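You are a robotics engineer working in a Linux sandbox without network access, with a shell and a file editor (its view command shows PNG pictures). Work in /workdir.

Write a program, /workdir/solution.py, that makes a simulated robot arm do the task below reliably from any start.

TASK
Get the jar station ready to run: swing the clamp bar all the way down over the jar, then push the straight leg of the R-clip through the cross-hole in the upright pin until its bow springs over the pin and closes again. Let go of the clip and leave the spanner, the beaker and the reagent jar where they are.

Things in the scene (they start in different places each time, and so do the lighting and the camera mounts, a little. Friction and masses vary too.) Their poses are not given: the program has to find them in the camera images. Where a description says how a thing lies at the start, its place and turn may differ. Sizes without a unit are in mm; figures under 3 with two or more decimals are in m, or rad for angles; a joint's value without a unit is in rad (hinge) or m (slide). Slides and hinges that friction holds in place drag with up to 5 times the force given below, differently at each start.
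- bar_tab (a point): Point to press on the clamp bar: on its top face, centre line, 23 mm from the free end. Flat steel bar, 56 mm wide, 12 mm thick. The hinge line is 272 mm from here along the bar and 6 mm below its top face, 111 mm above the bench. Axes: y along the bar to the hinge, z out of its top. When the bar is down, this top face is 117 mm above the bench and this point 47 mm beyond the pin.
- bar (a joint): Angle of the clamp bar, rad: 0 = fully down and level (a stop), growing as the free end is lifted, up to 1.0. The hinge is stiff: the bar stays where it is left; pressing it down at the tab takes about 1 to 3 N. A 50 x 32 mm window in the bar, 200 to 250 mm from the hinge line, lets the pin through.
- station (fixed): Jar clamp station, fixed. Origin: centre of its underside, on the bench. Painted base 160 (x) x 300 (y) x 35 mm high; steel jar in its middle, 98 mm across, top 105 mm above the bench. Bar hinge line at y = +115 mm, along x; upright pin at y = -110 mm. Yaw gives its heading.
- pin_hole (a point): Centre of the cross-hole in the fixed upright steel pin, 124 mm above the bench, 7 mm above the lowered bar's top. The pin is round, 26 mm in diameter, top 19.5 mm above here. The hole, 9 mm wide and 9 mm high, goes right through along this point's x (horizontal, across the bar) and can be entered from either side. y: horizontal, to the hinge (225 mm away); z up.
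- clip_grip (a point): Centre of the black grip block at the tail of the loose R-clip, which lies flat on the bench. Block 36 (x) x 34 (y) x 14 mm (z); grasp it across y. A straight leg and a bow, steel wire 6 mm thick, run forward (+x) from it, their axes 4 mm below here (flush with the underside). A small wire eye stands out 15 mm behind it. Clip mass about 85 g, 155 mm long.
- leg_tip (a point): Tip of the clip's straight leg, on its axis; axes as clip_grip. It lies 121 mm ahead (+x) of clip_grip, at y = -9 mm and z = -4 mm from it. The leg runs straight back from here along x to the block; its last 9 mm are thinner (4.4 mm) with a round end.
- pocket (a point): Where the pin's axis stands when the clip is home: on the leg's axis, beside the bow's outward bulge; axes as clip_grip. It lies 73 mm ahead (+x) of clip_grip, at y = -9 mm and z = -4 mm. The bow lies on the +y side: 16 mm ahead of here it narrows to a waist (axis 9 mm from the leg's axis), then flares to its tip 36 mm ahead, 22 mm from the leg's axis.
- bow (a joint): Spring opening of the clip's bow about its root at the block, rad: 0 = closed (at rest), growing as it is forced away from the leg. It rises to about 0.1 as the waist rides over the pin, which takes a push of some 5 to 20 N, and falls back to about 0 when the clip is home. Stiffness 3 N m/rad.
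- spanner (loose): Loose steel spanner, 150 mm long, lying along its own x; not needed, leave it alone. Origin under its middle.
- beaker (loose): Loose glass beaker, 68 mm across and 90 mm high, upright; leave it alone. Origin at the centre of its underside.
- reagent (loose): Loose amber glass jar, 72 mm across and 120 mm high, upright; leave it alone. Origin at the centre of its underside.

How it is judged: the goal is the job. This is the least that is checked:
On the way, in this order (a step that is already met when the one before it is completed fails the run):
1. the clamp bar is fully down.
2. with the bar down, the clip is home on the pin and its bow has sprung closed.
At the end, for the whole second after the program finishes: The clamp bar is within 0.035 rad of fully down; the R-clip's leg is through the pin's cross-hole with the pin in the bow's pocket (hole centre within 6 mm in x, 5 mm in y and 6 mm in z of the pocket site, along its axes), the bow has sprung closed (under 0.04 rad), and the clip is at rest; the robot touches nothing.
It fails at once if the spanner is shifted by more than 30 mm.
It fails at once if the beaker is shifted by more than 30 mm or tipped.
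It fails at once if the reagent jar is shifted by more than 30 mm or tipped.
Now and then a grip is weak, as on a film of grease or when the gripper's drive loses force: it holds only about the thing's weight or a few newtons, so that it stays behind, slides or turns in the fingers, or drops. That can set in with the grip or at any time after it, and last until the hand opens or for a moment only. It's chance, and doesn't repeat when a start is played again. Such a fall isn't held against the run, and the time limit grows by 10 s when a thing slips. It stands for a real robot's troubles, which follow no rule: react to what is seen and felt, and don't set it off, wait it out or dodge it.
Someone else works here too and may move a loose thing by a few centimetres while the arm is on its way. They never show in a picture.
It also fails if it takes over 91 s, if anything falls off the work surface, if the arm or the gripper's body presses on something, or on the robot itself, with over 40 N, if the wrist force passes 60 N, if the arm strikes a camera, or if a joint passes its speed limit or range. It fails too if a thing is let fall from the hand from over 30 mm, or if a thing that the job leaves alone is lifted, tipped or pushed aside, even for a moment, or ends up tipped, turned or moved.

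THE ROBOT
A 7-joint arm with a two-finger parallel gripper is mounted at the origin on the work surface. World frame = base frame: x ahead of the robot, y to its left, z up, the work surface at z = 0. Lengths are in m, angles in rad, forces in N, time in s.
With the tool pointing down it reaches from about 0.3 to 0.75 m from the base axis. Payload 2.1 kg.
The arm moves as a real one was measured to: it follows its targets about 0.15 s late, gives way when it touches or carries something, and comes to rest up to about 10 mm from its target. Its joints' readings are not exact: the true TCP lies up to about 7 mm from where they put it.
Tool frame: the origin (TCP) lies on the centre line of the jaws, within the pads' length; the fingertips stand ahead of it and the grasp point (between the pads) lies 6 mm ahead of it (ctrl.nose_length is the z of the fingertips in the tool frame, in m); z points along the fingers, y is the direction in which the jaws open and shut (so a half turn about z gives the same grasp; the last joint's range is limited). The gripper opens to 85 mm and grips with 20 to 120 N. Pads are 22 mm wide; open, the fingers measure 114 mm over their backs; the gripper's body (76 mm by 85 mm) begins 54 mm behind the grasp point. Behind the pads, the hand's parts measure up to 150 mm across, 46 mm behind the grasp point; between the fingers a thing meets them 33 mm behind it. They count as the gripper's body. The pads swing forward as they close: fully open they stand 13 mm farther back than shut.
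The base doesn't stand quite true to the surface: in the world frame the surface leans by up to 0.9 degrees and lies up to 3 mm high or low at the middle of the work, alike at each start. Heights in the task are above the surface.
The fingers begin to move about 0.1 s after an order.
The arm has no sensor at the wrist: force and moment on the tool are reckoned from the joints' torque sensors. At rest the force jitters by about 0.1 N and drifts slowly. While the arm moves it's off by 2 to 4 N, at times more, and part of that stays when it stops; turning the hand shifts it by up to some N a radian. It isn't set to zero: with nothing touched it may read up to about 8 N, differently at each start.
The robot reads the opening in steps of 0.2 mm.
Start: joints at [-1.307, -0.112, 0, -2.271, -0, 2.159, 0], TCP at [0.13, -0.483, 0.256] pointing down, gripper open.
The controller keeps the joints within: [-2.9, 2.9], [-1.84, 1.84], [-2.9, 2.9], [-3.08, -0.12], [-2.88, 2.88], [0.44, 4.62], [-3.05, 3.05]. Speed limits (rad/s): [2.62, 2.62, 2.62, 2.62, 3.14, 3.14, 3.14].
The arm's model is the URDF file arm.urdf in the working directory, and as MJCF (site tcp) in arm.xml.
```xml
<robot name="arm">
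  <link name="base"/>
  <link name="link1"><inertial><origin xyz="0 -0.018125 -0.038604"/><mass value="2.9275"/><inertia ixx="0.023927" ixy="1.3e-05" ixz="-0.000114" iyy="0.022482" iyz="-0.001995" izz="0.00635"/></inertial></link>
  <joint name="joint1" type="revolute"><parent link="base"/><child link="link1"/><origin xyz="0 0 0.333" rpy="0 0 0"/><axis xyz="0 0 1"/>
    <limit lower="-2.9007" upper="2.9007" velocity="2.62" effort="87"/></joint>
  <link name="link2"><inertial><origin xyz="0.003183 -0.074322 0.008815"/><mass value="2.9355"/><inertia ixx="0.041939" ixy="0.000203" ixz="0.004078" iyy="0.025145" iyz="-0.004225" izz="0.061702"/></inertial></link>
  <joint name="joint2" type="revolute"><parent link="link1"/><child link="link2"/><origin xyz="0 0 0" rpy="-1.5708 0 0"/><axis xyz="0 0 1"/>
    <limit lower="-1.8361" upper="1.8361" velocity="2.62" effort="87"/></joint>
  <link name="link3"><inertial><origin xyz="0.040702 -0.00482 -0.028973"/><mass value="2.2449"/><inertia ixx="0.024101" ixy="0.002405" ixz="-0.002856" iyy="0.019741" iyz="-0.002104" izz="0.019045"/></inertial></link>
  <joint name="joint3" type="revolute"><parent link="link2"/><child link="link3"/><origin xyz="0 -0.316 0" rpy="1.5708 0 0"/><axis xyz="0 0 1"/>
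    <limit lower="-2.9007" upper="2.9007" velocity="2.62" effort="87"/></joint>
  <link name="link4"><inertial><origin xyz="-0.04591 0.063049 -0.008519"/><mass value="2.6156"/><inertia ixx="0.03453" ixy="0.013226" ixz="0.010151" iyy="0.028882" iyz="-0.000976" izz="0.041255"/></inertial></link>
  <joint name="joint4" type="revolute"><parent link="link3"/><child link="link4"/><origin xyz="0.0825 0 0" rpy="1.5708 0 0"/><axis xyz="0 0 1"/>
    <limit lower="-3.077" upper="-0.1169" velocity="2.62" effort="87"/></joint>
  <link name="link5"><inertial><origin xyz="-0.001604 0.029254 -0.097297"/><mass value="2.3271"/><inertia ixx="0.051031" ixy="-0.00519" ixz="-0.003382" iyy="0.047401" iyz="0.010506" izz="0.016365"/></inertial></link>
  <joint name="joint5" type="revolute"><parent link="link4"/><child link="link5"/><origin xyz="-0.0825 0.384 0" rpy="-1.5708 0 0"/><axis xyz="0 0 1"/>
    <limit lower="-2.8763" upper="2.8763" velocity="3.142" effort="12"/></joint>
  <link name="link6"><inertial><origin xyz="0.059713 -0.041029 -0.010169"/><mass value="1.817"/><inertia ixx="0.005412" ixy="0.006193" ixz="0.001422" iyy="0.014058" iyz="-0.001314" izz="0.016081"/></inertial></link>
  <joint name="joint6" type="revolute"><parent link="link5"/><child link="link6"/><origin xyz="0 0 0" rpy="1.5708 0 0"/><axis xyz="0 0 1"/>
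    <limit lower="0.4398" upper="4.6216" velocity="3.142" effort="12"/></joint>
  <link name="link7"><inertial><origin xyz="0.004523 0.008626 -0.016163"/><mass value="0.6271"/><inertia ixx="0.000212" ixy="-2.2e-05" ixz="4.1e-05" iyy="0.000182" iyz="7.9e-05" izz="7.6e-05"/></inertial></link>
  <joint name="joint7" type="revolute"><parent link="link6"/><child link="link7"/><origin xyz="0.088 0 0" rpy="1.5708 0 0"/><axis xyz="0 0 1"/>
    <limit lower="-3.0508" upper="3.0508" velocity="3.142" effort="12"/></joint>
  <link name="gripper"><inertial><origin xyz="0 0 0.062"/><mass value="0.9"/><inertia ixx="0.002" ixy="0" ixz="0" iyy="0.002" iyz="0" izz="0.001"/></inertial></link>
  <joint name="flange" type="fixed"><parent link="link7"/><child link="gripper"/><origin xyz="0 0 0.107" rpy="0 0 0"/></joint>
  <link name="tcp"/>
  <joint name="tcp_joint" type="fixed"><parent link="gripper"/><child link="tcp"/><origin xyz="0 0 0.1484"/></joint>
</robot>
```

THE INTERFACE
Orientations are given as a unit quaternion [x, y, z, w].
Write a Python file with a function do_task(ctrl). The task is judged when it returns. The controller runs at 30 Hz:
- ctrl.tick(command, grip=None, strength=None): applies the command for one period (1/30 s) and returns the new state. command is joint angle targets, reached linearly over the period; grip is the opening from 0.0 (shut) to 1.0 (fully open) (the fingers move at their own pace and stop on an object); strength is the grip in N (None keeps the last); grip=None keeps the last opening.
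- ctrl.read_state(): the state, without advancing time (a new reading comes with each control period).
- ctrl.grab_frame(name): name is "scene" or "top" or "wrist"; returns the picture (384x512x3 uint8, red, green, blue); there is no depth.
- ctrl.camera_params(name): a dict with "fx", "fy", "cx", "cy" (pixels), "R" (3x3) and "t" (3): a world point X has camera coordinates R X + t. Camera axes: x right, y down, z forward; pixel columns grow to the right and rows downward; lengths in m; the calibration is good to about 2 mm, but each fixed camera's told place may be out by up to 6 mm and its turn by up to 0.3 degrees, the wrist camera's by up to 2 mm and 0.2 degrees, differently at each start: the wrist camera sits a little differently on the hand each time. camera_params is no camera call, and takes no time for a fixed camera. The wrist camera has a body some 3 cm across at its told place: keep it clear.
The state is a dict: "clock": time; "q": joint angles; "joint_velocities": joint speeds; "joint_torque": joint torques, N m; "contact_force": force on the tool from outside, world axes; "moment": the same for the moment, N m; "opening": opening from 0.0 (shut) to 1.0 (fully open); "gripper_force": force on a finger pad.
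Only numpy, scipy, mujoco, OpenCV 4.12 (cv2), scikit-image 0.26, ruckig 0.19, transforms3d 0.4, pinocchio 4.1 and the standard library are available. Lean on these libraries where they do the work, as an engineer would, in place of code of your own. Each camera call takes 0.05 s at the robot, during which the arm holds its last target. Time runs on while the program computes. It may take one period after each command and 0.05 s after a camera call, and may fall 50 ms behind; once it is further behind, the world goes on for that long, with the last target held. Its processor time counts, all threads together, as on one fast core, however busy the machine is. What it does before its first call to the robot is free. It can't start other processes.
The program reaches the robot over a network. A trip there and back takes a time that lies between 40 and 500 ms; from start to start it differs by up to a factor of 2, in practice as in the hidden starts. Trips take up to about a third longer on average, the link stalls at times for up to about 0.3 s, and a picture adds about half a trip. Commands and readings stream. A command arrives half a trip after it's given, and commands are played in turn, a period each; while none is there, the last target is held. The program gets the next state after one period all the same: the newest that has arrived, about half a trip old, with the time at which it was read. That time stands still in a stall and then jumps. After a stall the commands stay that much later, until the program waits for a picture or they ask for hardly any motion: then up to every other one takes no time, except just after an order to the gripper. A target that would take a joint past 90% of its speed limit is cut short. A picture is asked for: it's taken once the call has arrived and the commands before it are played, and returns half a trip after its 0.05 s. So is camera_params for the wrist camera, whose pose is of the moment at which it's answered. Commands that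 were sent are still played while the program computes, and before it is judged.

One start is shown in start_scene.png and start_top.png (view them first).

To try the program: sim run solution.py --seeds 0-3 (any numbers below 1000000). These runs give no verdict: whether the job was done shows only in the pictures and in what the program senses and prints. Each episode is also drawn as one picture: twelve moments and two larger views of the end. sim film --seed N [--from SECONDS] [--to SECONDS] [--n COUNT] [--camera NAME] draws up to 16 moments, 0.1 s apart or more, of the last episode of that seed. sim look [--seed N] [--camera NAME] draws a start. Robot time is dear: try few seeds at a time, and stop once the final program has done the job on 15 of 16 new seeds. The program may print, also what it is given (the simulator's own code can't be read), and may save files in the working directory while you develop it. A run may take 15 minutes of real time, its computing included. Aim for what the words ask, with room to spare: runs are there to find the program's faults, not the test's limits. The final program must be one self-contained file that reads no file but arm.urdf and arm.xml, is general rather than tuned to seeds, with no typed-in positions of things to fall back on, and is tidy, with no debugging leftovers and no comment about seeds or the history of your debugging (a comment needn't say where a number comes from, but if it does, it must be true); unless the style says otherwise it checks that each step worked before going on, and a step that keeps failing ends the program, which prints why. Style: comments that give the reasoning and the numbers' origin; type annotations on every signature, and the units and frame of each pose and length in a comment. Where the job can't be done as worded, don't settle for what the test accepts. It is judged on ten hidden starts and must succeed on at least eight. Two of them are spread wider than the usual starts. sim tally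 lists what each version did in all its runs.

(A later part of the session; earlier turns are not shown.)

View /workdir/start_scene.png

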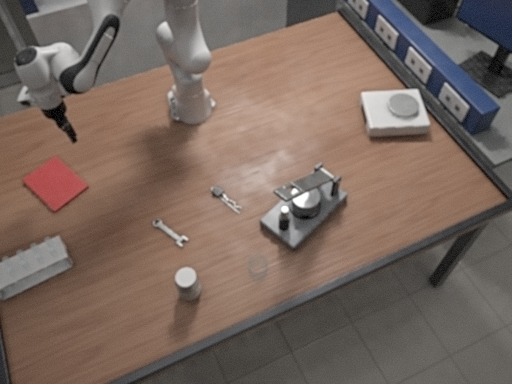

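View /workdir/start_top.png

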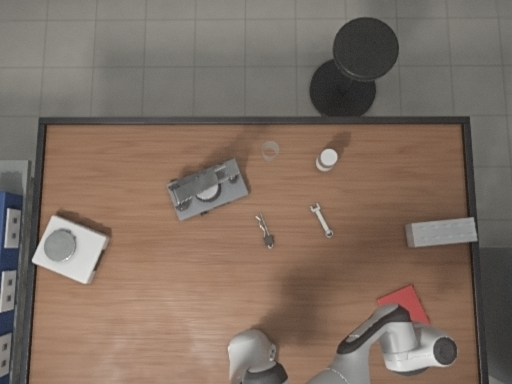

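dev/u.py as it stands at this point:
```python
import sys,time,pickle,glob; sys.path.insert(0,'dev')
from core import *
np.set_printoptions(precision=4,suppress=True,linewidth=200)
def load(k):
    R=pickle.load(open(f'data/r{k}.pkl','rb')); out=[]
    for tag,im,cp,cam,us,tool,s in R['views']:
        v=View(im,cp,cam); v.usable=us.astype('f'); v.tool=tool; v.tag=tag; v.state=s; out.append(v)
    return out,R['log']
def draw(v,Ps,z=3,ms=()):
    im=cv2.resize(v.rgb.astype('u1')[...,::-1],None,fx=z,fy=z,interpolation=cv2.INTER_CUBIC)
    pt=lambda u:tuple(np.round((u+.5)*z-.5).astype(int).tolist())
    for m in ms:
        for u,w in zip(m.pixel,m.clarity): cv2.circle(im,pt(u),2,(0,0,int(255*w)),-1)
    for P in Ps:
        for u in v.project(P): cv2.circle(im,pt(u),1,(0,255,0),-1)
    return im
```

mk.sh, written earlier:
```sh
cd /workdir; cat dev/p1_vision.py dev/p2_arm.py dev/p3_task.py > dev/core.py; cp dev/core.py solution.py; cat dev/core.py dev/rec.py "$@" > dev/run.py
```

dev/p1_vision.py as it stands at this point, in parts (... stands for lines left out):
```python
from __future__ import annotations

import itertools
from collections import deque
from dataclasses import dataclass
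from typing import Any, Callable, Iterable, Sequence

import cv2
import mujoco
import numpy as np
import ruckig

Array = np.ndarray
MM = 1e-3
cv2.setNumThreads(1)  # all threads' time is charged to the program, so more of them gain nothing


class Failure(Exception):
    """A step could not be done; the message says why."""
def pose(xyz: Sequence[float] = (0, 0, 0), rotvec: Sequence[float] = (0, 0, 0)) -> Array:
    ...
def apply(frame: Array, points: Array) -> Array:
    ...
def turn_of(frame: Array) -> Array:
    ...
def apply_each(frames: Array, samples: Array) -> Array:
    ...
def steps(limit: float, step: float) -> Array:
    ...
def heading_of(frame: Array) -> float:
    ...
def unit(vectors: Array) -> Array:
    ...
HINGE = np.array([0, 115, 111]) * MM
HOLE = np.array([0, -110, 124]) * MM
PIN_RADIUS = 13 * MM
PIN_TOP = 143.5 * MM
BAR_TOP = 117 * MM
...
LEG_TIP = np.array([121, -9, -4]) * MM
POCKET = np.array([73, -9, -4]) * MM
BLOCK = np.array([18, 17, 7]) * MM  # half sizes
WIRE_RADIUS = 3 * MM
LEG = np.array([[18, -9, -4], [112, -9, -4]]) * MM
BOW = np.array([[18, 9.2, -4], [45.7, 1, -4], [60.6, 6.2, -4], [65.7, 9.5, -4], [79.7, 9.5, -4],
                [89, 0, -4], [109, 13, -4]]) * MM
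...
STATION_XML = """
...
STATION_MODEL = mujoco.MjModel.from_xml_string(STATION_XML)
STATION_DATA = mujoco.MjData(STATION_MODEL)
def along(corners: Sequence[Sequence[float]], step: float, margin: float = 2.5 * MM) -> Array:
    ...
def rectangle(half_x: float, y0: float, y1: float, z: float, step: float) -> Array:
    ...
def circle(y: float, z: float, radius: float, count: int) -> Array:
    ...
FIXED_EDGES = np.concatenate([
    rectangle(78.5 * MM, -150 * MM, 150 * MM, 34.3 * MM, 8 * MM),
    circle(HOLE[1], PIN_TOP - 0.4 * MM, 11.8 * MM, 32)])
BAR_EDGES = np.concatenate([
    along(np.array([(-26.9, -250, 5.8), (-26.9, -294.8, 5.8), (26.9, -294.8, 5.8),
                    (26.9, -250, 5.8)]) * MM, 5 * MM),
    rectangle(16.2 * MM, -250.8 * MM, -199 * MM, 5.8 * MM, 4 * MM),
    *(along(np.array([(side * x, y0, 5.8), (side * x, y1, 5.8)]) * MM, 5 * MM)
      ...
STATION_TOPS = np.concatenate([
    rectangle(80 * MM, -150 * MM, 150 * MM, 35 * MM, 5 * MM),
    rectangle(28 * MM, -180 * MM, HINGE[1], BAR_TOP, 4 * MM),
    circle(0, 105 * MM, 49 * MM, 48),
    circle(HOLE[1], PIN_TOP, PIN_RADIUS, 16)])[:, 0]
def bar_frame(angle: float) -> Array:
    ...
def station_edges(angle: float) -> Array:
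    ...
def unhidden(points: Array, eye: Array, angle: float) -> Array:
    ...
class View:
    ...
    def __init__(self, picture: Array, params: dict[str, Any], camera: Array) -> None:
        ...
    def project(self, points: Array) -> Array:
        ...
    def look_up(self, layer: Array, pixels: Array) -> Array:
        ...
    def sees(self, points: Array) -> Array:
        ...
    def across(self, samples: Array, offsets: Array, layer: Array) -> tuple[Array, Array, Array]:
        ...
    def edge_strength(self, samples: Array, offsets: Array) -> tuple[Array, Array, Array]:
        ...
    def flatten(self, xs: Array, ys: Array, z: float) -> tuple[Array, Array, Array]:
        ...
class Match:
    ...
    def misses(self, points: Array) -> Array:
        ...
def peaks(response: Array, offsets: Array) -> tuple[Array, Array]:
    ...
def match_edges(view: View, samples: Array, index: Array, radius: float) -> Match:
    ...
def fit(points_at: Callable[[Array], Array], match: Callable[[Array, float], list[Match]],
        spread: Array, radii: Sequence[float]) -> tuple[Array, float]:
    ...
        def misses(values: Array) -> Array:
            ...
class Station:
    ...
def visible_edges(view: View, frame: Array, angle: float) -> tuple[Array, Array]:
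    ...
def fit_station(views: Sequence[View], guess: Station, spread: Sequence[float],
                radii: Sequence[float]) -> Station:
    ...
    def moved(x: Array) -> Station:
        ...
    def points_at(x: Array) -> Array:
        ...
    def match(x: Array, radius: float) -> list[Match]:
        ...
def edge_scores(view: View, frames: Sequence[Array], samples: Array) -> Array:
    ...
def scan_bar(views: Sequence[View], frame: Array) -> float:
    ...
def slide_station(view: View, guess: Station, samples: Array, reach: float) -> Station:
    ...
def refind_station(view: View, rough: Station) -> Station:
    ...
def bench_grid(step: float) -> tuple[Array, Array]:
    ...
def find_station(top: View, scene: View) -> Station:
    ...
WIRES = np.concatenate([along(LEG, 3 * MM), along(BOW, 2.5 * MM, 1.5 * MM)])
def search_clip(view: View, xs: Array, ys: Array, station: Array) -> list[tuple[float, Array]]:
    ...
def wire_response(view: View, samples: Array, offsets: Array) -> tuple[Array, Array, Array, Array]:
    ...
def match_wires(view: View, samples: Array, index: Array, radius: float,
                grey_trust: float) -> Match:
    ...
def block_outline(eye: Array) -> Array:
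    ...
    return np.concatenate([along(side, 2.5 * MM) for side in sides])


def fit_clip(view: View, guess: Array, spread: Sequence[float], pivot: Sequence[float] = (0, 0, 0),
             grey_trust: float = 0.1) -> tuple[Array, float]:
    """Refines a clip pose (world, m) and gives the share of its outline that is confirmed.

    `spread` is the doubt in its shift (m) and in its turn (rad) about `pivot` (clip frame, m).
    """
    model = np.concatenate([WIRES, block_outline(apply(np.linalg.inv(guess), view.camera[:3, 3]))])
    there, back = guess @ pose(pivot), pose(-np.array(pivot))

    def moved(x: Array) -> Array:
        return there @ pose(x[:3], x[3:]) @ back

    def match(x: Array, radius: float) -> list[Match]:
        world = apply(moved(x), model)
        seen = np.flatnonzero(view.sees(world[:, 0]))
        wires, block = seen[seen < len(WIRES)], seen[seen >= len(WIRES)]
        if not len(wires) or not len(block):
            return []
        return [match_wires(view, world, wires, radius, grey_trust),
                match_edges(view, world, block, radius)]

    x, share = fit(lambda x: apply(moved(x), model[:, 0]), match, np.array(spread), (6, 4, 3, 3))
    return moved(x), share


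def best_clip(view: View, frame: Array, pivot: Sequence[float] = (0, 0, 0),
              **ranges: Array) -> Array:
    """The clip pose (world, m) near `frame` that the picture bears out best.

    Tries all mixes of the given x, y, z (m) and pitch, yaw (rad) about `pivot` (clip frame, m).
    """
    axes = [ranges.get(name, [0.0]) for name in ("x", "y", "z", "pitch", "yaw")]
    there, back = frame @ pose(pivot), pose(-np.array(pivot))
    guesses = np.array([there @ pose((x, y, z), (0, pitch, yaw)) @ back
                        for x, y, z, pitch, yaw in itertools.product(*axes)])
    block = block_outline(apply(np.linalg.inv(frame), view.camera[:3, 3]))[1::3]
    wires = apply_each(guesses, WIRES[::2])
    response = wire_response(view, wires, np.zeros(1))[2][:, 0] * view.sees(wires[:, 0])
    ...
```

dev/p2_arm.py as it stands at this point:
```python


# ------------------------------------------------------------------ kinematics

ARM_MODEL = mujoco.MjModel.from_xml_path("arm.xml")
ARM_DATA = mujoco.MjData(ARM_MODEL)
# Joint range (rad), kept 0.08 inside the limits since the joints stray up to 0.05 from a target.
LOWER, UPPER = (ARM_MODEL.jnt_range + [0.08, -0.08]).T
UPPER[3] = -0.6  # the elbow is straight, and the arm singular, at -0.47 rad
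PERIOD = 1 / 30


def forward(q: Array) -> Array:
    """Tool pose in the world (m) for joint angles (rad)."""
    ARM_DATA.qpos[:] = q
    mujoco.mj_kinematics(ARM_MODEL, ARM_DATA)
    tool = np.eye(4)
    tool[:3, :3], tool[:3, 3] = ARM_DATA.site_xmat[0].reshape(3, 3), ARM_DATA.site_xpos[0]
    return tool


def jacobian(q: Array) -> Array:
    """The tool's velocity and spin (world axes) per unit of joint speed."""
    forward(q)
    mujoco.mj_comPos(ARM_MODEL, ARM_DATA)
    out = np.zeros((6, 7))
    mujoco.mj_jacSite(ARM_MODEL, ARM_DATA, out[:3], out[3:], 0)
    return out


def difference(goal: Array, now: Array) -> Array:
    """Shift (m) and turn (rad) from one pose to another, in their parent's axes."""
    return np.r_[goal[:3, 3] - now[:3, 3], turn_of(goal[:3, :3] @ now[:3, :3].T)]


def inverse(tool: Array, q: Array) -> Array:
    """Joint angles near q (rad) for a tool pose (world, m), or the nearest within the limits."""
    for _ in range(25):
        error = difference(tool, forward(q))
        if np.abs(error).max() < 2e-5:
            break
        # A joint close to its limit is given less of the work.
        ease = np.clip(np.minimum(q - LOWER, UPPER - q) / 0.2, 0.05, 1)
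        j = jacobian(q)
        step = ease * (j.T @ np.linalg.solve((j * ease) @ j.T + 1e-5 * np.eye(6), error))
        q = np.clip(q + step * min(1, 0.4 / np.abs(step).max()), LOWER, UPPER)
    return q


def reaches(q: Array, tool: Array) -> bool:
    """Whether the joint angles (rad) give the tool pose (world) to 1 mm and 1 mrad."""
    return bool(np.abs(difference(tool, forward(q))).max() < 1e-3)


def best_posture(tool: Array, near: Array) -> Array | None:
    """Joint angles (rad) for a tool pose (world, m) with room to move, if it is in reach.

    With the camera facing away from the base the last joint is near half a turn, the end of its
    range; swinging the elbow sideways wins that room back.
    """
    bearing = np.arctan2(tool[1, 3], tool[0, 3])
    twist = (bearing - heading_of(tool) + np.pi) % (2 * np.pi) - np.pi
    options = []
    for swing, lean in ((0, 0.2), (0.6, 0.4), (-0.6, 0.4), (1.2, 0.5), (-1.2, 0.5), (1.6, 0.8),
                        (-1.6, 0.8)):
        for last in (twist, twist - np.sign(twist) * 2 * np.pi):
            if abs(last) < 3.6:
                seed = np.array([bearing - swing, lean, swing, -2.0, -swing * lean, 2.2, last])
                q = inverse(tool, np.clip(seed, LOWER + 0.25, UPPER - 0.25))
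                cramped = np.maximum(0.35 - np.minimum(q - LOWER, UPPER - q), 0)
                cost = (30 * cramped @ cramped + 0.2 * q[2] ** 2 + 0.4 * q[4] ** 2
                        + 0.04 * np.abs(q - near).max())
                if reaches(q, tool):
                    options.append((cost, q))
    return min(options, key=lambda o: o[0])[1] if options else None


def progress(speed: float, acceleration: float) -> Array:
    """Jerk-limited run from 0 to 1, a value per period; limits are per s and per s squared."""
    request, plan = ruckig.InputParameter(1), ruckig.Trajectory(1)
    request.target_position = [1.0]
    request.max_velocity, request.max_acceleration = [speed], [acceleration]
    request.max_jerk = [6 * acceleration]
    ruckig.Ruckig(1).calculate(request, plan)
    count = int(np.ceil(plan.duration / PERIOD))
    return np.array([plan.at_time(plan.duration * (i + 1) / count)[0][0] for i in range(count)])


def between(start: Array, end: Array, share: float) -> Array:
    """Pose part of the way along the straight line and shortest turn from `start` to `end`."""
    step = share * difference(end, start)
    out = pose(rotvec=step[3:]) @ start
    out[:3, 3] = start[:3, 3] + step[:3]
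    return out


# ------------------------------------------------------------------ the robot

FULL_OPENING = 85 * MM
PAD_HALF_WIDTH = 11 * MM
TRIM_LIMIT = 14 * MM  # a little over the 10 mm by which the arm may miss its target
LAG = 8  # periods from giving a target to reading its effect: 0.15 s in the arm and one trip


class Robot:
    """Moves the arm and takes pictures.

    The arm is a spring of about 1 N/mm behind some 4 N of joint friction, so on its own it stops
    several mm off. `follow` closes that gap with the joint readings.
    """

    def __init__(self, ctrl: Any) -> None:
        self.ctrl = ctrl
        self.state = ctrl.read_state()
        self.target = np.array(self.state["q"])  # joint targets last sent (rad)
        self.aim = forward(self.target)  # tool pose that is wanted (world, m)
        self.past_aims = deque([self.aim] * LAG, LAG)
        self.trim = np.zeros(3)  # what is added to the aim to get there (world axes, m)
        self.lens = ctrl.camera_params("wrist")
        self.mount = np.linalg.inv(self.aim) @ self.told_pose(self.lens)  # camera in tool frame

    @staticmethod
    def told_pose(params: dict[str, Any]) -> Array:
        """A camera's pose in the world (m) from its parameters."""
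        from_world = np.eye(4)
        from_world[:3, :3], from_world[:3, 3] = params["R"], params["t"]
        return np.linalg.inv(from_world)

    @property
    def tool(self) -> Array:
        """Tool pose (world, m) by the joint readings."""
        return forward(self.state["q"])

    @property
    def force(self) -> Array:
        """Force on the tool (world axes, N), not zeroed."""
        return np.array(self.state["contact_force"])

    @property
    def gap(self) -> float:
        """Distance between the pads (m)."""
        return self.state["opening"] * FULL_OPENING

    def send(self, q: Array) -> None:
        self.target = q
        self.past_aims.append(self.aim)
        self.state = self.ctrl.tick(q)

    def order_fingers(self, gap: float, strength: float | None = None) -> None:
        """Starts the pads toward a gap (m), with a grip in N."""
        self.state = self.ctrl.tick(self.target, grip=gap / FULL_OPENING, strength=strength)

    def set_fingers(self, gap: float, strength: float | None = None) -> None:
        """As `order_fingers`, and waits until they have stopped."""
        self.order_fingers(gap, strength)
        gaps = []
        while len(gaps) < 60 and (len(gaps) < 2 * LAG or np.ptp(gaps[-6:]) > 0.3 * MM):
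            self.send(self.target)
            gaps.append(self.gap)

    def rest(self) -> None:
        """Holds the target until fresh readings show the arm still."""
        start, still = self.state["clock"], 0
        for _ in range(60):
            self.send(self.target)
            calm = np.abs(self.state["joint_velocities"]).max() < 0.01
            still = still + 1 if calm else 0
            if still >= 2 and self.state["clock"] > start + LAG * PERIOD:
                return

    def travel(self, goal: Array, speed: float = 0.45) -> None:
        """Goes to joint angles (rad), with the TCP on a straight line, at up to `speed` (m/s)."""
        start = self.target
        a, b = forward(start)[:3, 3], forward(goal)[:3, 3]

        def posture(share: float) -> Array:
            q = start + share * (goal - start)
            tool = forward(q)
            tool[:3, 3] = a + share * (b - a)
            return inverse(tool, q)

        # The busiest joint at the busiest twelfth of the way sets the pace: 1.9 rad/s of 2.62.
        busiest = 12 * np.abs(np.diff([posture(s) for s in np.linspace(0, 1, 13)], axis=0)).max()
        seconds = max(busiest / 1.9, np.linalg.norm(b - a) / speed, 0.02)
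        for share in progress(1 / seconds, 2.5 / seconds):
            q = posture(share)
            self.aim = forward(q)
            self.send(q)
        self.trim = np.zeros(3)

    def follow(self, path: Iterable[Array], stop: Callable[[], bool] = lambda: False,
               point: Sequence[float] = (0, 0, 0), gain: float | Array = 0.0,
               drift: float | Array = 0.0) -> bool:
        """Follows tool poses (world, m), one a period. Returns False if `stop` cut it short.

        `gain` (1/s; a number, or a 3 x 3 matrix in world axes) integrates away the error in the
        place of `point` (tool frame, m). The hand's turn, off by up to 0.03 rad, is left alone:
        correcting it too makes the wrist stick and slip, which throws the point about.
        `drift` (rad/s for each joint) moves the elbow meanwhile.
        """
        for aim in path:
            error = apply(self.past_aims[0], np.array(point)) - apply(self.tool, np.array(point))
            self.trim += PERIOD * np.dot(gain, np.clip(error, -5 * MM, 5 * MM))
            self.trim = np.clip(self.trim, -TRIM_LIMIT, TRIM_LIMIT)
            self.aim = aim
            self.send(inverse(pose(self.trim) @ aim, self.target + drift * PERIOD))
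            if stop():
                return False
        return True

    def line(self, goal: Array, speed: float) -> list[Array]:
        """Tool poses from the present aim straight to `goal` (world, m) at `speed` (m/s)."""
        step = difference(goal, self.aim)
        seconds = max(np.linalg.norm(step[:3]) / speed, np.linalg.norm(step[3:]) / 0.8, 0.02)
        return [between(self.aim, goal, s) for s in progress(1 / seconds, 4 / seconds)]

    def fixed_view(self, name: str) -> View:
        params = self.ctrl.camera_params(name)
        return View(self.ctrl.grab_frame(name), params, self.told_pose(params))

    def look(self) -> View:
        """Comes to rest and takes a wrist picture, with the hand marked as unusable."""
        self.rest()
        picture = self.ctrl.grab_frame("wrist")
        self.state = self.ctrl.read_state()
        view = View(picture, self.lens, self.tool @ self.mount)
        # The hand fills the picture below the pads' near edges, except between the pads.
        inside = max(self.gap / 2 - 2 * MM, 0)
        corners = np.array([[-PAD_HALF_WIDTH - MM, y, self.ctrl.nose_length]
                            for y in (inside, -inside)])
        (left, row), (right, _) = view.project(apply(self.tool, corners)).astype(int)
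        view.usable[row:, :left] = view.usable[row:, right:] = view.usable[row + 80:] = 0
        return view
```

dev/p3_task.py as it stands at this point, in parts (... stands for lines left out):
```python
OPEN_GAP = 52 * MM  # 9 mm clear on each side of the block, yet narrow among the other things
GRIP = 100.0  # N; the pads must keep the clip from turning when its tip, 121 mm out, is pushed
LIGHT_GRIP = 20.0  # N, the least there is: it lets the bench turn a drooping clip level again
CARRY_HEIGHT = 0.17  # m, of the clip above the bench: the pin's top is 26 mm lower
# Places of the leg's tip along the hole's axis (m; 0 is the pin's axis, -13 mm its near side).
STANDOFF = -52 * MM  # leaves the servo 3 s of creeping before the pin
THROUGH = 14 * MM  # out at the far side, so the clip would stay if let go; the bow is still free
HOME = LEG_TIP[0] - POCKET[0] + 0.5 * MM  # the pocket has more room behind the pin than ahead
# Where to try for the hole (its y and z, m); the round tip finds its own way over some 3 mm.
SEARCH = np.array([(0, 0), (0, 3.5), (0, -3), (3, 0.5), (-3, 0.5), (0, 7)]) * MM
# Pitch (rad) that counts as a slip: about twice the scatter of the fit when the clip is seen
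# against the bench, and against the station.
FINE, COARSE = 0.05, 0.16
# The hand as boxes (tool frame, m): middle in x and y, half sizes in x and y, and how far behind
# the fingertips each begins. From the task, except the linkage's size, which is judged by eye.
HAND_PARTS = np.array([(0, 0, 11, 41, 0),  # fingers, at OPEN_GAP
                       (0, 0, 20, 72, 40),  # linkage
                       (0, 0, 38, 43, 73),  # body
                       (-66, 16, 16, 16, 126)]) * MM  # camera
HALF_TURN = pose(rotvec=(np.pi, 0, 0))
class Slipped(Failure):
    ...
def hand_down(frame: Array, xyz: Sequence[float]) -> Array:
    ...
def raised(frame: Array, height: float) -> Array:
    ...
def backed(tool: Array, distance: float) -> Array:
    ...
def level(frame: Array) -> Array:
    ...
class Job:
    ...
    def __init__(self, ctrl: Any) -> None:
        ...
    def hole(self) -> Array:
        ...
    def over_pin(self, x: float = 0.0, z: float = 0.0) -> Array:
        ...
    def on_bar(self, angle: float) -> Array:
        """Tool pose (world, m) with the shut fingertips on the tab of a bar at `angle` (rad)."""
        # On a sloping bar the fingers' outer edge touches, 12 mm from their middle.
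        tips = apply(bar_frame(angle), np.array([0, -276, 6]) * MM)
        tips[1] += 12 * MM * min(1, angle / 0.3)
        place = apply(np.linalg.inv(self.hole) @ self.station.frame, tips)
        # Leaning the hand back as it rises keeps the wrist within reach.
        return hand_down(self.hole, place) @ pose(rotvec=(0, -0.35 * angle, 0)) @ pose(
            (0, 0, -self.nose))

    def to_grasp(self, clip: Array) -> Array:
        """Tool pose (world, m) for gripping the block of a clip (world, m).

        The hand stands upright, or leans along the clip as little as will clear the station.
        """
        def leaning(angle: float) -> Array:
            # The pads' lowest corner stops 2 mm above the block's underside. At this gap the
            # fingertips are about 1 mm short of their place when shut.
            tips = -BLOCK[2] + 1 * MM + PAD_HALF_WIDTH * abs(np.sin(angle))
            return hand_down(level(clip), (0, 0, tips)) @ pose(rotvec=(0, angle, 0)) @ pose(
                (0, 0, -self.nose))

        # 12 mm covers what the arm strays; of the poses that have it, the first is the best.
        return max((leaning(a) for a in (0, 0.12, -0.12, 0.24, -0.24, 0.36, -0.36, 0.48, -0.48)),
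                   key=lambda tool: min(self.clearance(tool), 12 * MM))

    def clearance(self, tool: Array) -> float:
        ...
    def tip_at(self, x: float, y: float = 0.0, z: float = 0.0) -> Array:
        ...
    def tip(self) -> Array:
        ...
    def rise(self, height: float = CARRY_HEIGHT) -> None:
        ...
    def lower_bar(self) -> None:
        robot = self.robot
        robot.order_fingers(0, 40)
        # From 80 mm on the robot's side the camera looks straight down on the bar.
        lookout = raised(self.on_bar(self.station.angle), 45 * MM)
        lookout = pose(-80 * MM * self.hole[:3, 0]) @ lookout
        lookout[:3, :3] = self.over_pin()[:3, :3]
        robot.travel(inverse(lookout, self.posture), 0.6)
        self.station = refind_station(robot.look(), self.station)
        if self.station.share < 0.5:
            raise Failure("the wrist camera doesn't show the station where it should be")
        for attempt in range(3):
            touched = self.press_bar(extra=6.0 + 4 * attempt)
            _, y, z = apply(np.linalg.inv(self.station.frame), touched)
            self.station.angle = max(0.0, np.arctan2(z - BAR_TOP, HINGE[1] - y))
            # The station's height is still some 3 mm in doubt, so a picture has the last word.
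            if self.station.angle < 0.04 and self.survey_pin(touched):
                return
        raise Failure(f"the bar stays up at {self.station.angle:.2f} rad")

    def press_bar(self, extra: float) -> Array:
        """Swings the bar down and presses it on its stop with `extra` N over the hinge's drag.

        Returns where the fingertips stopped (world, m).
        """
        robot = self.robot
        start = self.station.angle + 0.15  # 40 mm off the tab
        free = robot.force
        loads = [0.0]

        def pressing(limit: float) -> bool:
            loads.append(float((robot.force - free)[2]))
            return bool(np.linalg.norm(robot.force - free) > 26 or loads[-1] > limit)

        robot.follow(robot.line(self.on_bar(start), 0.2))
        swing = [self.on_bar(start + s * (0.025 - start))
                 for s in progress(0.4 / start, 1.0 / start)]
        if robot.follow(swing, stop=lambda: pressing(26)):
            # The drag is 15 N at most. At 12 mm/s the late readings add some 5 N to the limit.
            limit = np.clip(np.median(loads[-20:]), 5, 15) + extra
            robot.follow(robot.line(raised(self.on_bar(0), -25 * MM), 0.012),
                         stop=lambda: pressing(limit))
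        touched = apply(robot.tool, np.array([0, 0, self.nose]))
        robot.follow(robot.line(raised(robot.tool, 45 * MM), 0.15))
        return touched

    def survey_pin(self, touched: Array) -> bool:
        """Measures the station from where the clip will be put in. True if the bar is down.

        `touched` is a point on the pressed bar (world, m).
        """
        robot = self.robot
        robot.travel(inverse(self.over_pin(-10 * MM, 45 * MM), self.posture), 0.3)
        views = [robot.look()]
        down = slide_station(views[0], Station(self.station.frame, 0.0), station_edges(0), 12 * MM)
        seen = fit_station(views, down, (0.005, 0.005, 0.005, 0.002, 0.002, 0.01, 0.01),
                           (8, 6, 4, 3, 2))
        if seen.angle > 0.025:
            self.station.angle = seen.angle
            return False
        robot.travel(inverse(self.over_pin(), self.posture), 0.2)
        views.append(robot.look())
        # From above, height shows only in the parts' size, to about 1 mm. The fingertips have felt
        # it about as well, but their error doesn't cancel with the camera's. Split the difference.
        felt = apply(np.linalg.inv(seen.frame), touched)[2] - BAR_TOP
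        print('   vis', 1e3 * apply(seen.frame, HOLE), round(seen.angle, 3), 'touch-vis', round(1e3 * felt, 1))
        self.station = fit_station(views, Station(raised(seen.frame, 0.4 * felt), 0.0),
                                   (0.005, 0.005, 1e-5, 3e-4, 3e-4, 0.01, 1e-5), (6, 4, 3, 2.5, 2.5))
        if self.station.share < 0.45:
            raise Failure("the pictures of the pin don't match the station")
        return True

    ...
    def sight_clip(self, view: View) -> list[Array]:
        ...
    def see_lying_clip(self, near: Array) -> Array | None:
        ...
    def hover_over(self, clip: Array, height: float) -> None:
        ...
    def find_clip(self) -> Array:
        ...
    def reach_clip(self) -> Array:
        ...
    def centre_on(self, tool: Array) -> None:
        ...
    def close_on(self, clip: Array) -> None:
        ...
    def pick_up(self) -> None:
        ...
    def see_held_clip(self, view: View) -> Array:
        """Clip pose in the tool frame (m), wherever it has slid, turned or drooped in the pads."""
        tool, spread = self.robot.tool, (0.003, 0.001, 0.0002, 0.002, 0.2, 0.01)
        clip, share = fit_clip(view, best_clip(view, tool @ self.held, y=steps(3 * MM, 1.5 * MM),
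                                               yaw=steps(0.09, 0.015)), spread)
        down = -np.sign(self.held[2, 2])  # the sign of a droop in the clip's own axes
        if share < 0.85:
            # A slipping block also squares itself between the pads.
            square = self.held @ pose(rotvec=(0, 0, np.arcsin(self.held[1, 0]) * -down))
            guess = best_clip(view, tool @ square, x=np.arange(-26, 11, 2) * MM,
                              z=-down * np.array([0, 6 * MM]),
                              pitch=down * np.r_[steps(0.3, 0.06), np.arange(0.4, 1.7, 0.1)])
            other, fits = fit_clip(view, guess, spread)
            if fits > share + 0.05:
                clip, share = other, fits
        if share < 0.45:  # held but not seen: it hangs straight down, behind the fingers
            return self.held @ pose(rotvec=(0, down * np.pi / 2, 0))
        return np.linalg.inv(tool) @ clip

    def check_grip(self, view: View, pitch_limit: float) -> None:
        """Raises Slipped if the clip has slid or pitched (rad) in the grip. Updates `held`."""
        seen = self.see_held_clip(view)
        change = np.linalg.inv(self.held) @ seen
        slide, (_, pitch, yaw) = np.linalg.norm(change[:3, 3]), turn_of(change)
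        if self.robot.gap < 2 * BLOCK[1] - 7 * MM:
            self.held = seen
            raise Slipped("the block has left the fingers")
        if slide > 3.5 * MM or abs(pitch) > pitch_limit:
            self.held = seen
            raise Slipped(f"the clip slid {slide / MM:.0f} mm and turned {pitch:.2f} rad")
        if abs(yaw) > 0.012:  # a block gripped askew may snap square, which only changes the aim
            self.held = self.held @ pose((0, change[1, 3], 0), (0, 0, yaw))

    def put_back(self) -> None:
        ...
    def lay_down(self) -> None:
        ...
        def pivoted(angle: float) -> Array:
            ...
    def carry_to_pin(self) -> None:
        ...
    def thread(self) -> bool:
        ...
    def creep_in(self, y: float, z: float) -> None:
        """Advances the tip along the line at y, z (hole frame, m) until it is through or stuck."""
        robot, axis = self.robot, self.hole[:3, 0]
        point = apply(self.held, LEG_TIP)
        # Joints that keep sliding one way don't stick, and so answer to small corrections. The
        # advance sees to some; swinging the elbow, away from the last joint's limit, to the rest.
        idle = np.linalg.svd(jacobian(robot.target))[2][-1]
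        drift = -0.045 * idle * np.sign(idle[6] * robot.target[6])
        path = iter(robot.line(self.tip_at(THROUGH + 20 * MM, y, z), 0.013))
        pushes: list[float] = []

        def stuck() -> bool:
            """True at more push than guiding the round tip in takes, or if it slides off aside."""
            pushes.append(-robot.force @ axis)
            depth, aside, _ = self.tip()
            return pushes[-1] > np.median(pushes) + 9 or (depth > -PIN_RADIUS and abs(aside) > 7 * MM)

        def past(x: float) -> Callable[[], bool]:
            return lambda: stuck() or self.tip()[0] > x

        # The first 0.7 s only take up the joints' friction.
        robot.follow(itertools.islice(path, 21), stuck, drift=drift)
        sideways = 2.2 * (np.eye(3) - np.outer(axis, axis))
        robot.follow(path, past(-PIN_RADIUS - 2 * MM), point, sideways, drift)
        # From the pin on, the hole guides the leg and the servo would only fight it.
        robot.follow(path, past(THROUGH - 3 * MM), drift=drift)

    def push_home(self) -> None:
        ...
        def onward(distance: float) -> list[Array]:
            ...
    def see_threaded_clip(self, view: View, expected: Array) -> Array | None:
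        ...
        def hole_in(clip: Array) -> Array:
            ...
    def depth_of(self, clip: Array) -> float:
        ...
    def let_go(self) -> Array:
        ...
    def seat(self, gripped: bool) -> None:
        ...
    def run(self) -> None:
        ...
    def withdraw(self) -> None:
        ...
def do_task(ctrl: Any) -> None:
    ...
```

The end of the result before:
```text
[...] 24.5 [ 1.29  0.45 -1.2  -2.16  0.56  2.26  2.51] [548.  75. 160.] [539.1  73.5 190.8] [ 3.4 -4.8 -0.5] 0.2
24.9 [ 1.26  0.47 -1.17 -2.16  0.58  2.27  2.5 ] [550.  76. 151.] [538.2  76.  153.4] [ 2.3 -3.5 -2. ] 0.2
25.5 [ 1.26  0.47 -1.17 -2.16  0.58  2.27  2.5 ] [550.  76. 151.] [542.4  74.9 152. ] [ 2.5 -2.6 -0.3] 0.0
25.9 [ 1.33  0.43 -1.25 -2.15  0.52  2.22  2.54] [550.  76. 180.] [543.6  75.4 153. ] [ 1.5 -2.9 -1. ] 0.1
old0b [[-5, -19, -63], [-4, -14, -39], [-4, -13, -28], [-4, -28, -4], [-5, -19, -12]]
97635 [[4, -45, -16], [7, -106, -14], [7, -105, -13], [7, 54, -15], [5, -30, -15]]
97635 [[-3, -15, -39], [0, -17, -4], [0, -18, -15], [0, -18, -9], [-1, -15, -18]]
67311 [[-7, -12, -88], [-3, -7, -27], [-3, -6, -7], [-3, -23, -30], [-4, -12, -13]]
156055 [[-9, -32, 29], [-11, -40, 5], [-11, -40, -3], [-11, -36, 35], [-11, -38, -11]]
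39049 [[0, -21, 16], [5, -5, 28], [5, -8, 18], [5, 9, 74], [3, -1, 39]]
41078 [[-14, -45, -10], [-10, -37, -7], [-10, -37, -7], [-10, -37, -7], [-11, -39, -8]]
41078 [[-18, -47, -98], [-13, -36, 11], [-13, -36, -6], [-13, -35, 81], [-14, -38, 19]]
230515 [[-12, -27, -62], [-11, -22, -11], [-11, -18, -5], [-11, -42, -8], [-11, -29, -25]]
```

```bash
cd /workdir; python - <<'E'
def cut(a,b,new):
    global s
    i=s.index(a); j=s.index(b,i); s=s[:i]+new+s[j:]
def rep(a,b):
    global s
    assert a in s,a; s=s.replace(a,b)
s=open('dev/p1_vision.py').read()
rep("import ruckig\n","import ruckig\nfrom scipy.interpolate import PchipInterpolator\n")
rep('''             grey_trust: float = 0.1) ->''','''             grey_trust: float = 0.05, block_trust: float = 1.0) ->''')
rep('''                match_edges(view, world, block, radius)]''','''                replace(match_edges(view, world, block, radius), trust=block_trust)]''')
rep("import dataclass","import dataclass, replace")
rep('''about `pivot` (clip frame, m).
    """
    model''','''about `pivot` (clip frame, m).
    The trusts weigh the wires where grey is behind them, and the block's outline.
    """
    model''')
open('dev/p1_vision.py','w').write(s)

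s=open('dev/p2_arm.py').read()
cut("    for swing, lean in ((0, 0.2)","            if abs(last)",'''    # Seeds for joints 3 and 2, from elbow up to well aside; the last two lean the other way round.
    seeds = ((0.6, 0.4), (1.2, 0.5), (1.6, 0.8), (1.9, -0.5), (1.55, -0.8))
    for swing, lean in [(0, 0.2)] + [(side * a, b) for a, b in seeds for side in (1, -1)]:
        for last in (twist, twist - np.sign(twist) * 2 * np.pi):
''')
rep("0.04 * np.abs(q - near).max())","0.08 * np.linalg.norm(q - near))")
rep("def progress(",'''def joint_path(start: Array, goal: Array) -> Array:
    """Joint angles (n, 7; rad) that lead from `start` to `goal` with the TCP on a straight line.

    Solving each point alone could jump between elbow positions. So the straight line in joint
    space is by turns smoothed and drawn a little toward the wanted places and finger directions.
    """
    count = int(np.clip(4 + 8 * np.abs(goal - start).max(), 5, 25))
    path = np.linspace(start, goal, count)
    wanted = np.linspace(forward(start), forward(goal), count)
    for smoothing in [0.5] * count + [0.2, 0.1, 0.0, 0.0]:
        path[1:-1] += smoothing * ((path[:-2] + path[2:]) / 2 - path[1:-1])
        for q, target in zip(path[1:-1], wanted[1:-1]):
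            j, tool = jacobian(q), forward(q)
            j[3:] = 0.3 * skew(tool[:3, 2]).T @ j[3:]  # 1 rad of tilt counts as 0.3 m
            error = np.r_[target[:3, 3] - tool[:3, 3], 0.3 * (unit(target[:3, 2]) - tool[:3, 2])]
            step = j.T @ np.linalg.solve(j @ j.T + 1e-3 * np.eye(6), error)
            q[:] = np.clip(q + step * min(1, 0.15 / max(np.abs(step).max(), 1e-9)), LOWER, UPPER)
    return path


def progress(''')
rep("def forward(",'''def skew(v: Array) -> Array:
    """The matrix of the cross product with v."""
    return np.array([[0, -v[2], v[1]], [v[2], 0, -v[0]], [-v[1], v[0], 0]])


def forward(''')
cut("        start = self.target\n        a, b","        self.trim = np.zeros(3)\n\n    def follow",'''        path = joint_path(self.target, goal)
        places = np.array([forward(q)[:3, 3] for q in path])
        seconds = np.r_[0, np.cumsum(np.maximum(
            np.abs(np.diff(path, axis=0)).max(axis=1) / (0.85 * JOINT_SPEED),
            np.linalg.norm(np.diff(places, axis=0), axis=1) / speed + 1e-3))]
        shares = progress(1 / seconds[-1], 2.5 / seconds[-1])
        for q in PchipInterpolator(seconds, path)(shares * seconds[-1]):
            self.aim = forward(q)
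            self.send(q)
''')
cut("    def send(","    def order_fingers",'''    def send(self, q: Array) -> None:
        """Sends joint targets (rad), spread over more periods if one would be too fast."""
        count = 1 + int(np.abs(q - self.target).max() / (JOINT_SPEED * PERIOD))
        for self.target in np.linspace(self.target, q, count + 1)[1:]:
            self.past_aims.append(self.aim)
            self.state = self.ctrl.tick(self.target)

''')
rep("LAG = 8 ","JOINT_SPEED = 2.1  # rad/s, 80 % of the slowest joint's limit\nLAG = 8 ")
rep("drift: float | Array = 0.0) -> bool:","drift: Callable[[Array], Array] = np.zeros_like) -> bool:")
rep("`drift` (rad/s for each joint) moves the elbow meanwhile.","`drift` gives joint speeds (rad/s) for joint angles; only what moves the elbow is kept.")
rep("self.target + drift * PERIOD","self.target + drift(self.target) * PERIOD")
open('dev/p2_arm.py','w').write(s)

s=open('dev/p3_task.py').read()
cut("        # Leaning the hand back as","    def to_grasp",'''        tool = hand_down(self.hole, place)
        # Turning the hand with its bearing from the base keeps the last joint off its limit, and
        # leaning it back as it rises keeps the wrist within reach.
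        turn = np.arctan2(tool[1, 3], tool[0, 3]) - np.arctan2(self.hole[1, 3], self.hole[0, 3])
        return backed(tool @ pose(rotvec=(0, 0, -turn)) @ pose(rotvec=(0, -0.35 * angle, 0)),
                      self.nose)

''')
cut("        lookout = raised(self.on_bar","        self.station = refind",'''        tab = self.on_bar(self.station.angle)
        lookout = hand_down(level(tab), (80 * MM, 0, 45 * MM)) @ pose(rotvec=(0, 0, np.pi))
        robot.travel(self.usual_posture(lookout), 0.6)
''')
rep("    def rise(",'''    def usual_posture(self, tool: Array) -> Array:
        """Joint angles (rad) for a tool pose (world, m) with the elbow as it is at the pin."""
        return inverse(tool, self.posture + self.swung(tool))

    def swung(self, tool: Array) -> Array:
        """The turn of joint 1 (rad, as joint angles) from the pin to a tool pose (world, m)."""
        turn = np.arctan2(tool[1, 3], tool[0, 3]) - np.arctan2(self.hole[1, 3], self.hole[0, 3])
        return np.eye(7)[0] * turn

    def rise(''')
rep("        turn = np.arctan2(tool[1, 3], tool[0, 3]) - np.arctan2(self.hole[1, 3], self.hole[0, 3])\n        return backed(tool @ pose(rotvec=(0, 0, -turn)) @ pose(rotvec=(0, -0.35 * angle, 0)),\n                      self.nose)","        turned = tool @ pose(rotvec=(0, 0, -self.swung(tool)[0]))\n        return backed(turned @ pose(rotvec=(0, -0.35 * angle, 0)), self.nose)")
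rep("        robot.follow(robot.line(self.on_bar(start), 0.2))\n",'''        def elbow(q: Array) -> Array:
            return 1.5 * (self.posture + self.swung(robot.aim) - q)

        robot.follow(robot.line(self.on_bar(start), 0.2), drift=elbow)
''')
rep("robot.follow(swing, stop=lambda: pressing(26))","robot.follow(swing, lambda: pressing(26), drift=elbow)")
rep("        drift = -0.045 * idle * np.sign(idle[6] * robot.target[6])\n","        swing = -0.045 * idle * np.sign(idle[6] * robot.target[6])\n")
rep("        def past(x: float)","        def drift(_: Array) -> Array:\n            return swing\n\n        def past(x: float)")
cut("# Pitch (rad) that counts","# The hand as boxes",'''# Droop (rad) that is still no slip, where the fit sees the clip against the bench and against the
# station. Such fits of a firmly held clip scatter from -0.05 to 0.01 and from -0.04 to 0.04.
FINE, COARSE = (-0.09, 0.03), (-0.14, 0.12)
''')
rep("[(0, 0), (0, 3.5), (0, -3), (3, 0.5), (-3, 0.5), (0, 7)]","[(0, 0), (0, 3.5), (0, -3), (0, 7), (3, 0.5), (-3, 0.5)]")
rep('''pitch_limit: float) -> None:
        """Raises Slipped if the clip has slid or pitched (rad) in the grip. Updates `held`."""''','''droops: tuple[float, float]) -> None:
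        """Raises Slipped if the clip has slid, or drooped out of a range (rad). Updates `held`."""''')
rep("        if self.robot.gap < 2 * BLOCK[1] - 7 * MM:\n            self.held = seen","        droop = -np.sign(self.held[2, 2]) * pitch\n        if self.robot.gap < 2 * BLOCK[1] - 7 * MM:\n            self.held = seen")
rep("abs(pitch) > pitch_limit","not droops[0] < droop < droops[1]"); rep("and turned {pitch:.2f} rad","and drooped {droop:.2f} rad")
cut("        tool, spread = self.robot.tool","        if share < 0.85",'''        tool = self.robot.tool
        down = -np.sign(self.held[2, 2])  # the sign of a droop in the clip's own axes

        def refined(guess: Array) -> tuple[Array, float]:
            # Between the black pads the block's outline is too vague to count for much.
            return fit_clip(view, guess, (0.003, 0.001, 0.0002, 0.002, 0.2, 0.01), block_trust=0.05)

        clip, share = refined(best_clip(view, tool @ self.held, y=steps(3 * MM, 1.5 * MM),
                                        yaw=steps(0.09, 0.015)))
''')
rep("fit_clip(view, guess, spread)","refined(guess)")
rep("Station(raised(seen.frame, 0.4 * felt), 0.0)","Station(raised(seen.frame, 0.4 * min(felt, 4 * MM)), 0.0)")
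open('dev/p3_task.py','w').write(s)
E
sh dev/mk.sh
cat > dev/plan.py <<'E'
from u import *
import core
from multiprocessing import Pool
Q0=np.array([-1.307,-.112,0,-2.271,0,2.159,0])
class Fake:
    nose_length=.025
    def __init__(s): s.q=Q0.copy(); s.t=0; s.L=[]
    def read_state(s): return dict(clock=s.t,q=s.q,joint_velocities=np.zeros(7),contact_force=np.array([0,0,30.*(forward(s.q)[2,3]<.14)*s.p]),opening=.4,gripper_force=0)
    def camera_params(s,n): return dict(R=np.eye(3),t=np.zeros(3))
    def tick(s,q,**k): s.q=np.array(q); s.t+=1/30; s.L.append(s.q); return s.read_state()
def trial(seed):
    g=np.random.default_rng(seed); c=Fake(); c.p=0; j=Job.__new__(Job); r=j.robot=Robot(c); j.nose=.025; j.parked=Q0; out={}
    j.station=Station(pose((g.uniform(.48,.7),g.uniform(.06,.38),0),(0,0,g.uniform(-.65,.65))),g.uniform(.4,.95))
    j.posture=best_posture(j.over_pin(-.03),Q0)
    if j.posture is None: return seed,'noposture',j.hole[:2,3]
    tr=Robot.travel; dev=[0,0,0]
    def t2(goal,speed=.45):
        n=len(c.L); a,b=forward(r.target),forward(goal); t=c.t; tr(r,goal,speed); T=np.array([forward(q) for q in c.L[n:]]); d=unit(b[:3,3]-a[:3,3]); e=T[:,:3,3]-a[:3,3]; e-=np.outer(e@d,d)
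        dev[0]=max(dev[0],np.linalg.norm(e,axis=1).max()); dev[1]=max(dev[1],np.arccos(-T[:,2,2].clip(-1,1)).max()-max(np.arccos(-a[2,2].clip(-1,1)),np.arccos(-b[2,2].clip(-1,1)))); dev[2]=max(dev[2],c.t-t)
    r.travel=t2; snd=Robot.send; miss=[0]
    def s2(q): snd(r,q); miss[0]=max(miss[0],np.abs(difference(r.aim,forward(q))[:3]).max())
    r.send=s2
    tab=j.on_bar(j.station.angle); lookout=hand_down(level(tab),(.08,0,.045))@pose(rotvec=(0,0,np.pi))
    r.travel(j.usual_posture(lookout),.6); c.p=1; j.press_bar(6); c.p=0; m1=miss[0]; miss[0]=0; sw=np.abs(r.target-j.usual_posture(r.aim)).max()
    r.travel(inverse(j.over_pin(-.01,.045),j.posture),.3); r.travel(inverse(j.over_pin(),j.posture),.2); qs=r.target
    while 1:
        clip=pose((g.uniform(.37,.7),g.uniform(-.42,.05),.01),(0,0,g.uniform(-3.14,3.14)))
        if np.hypot(*clip[:2,3])<.76 and j.clearance(j.to_grasp(clip))>.005: break
    try: j.hover_over(clip,.16); j.hover_over(clip,.045)
    except Failure as e: return seed,str(e),clip[:2,3]
    G=j.to_grasp(clip); r.follow(r.line(G,.05)); j.held=np.linalg.inv(G)@clip; j.taken_at=G; j.taken_posture=r.target
    try: j.carry_to_pin()
    except Failure as e: return seed,str(e),j.hole[:2,3]
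    r.follow(r.line(j.tip_at(STANDOFF),.1)); j.creep_in(0,0); dq=np.abs(r.target-inverse(r.aim,qs)).max(); j.push_home(); t=c.t; L=np.array(c.L); j.withdraw(); j.held=j.held@pose(rotvec=(0,1.2,0)); j.lay_down(); j.rise(.2); r.travel(np.r_[Q0[:6],r.target[6]],.6)
    return seed,None,np.r_[dev[0]*1e3,dev[1],dev[2],m1*1e3,miss[0]*1e3,sw,dq,t,np.abs(np.diff(c.L,axis=0)).max()*30,np.abs(np.diff(c.L,2,axis=0)).max()*900]
if __name__=='__main__':
    with Pool(4) as p: R=p.map(trial,range(int(sys.argv[1])))
    print([x for x in R if x[1]]); S=[x[0] for x in R if not x[1]]; A=np.array([x[2] for x in R if not x[1]]); np.set_printoptions(precision=2)
    print('dev tilt maxT pressmiss miss swiv dq T vmax amax'); print(np.median(A,0),np.percentile(A,95,0),A.max(0),[S[i] for i in A.argmax(0)],sep='\n')
E
export OMP_NUM_THREADS=1; time python dev/plan.py 200
```

```text
[(166, 'the clip is out of reach', array([ 0.681 , -0.1038]))]
dev tilt maxT pressmiss miss swiv dq T vmax amax
[ 0.87  0.    2.37  0.02  0.02  0.01  0.15 27.07  1.78  6.56]
[184.06   0.63   3.7    0.02   1.86   0.2    0.24  30.1    2.09  52.51]
[273.46   0.92   4.47  51.72 196.44   0.47   1.64  32.1    2.1  124.53]
[21, 150, 21, 179, 103, 29, 122, 116, 148, 103]

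real	1m44.996s
user	6m10.135s
sys	0m1.116s
```

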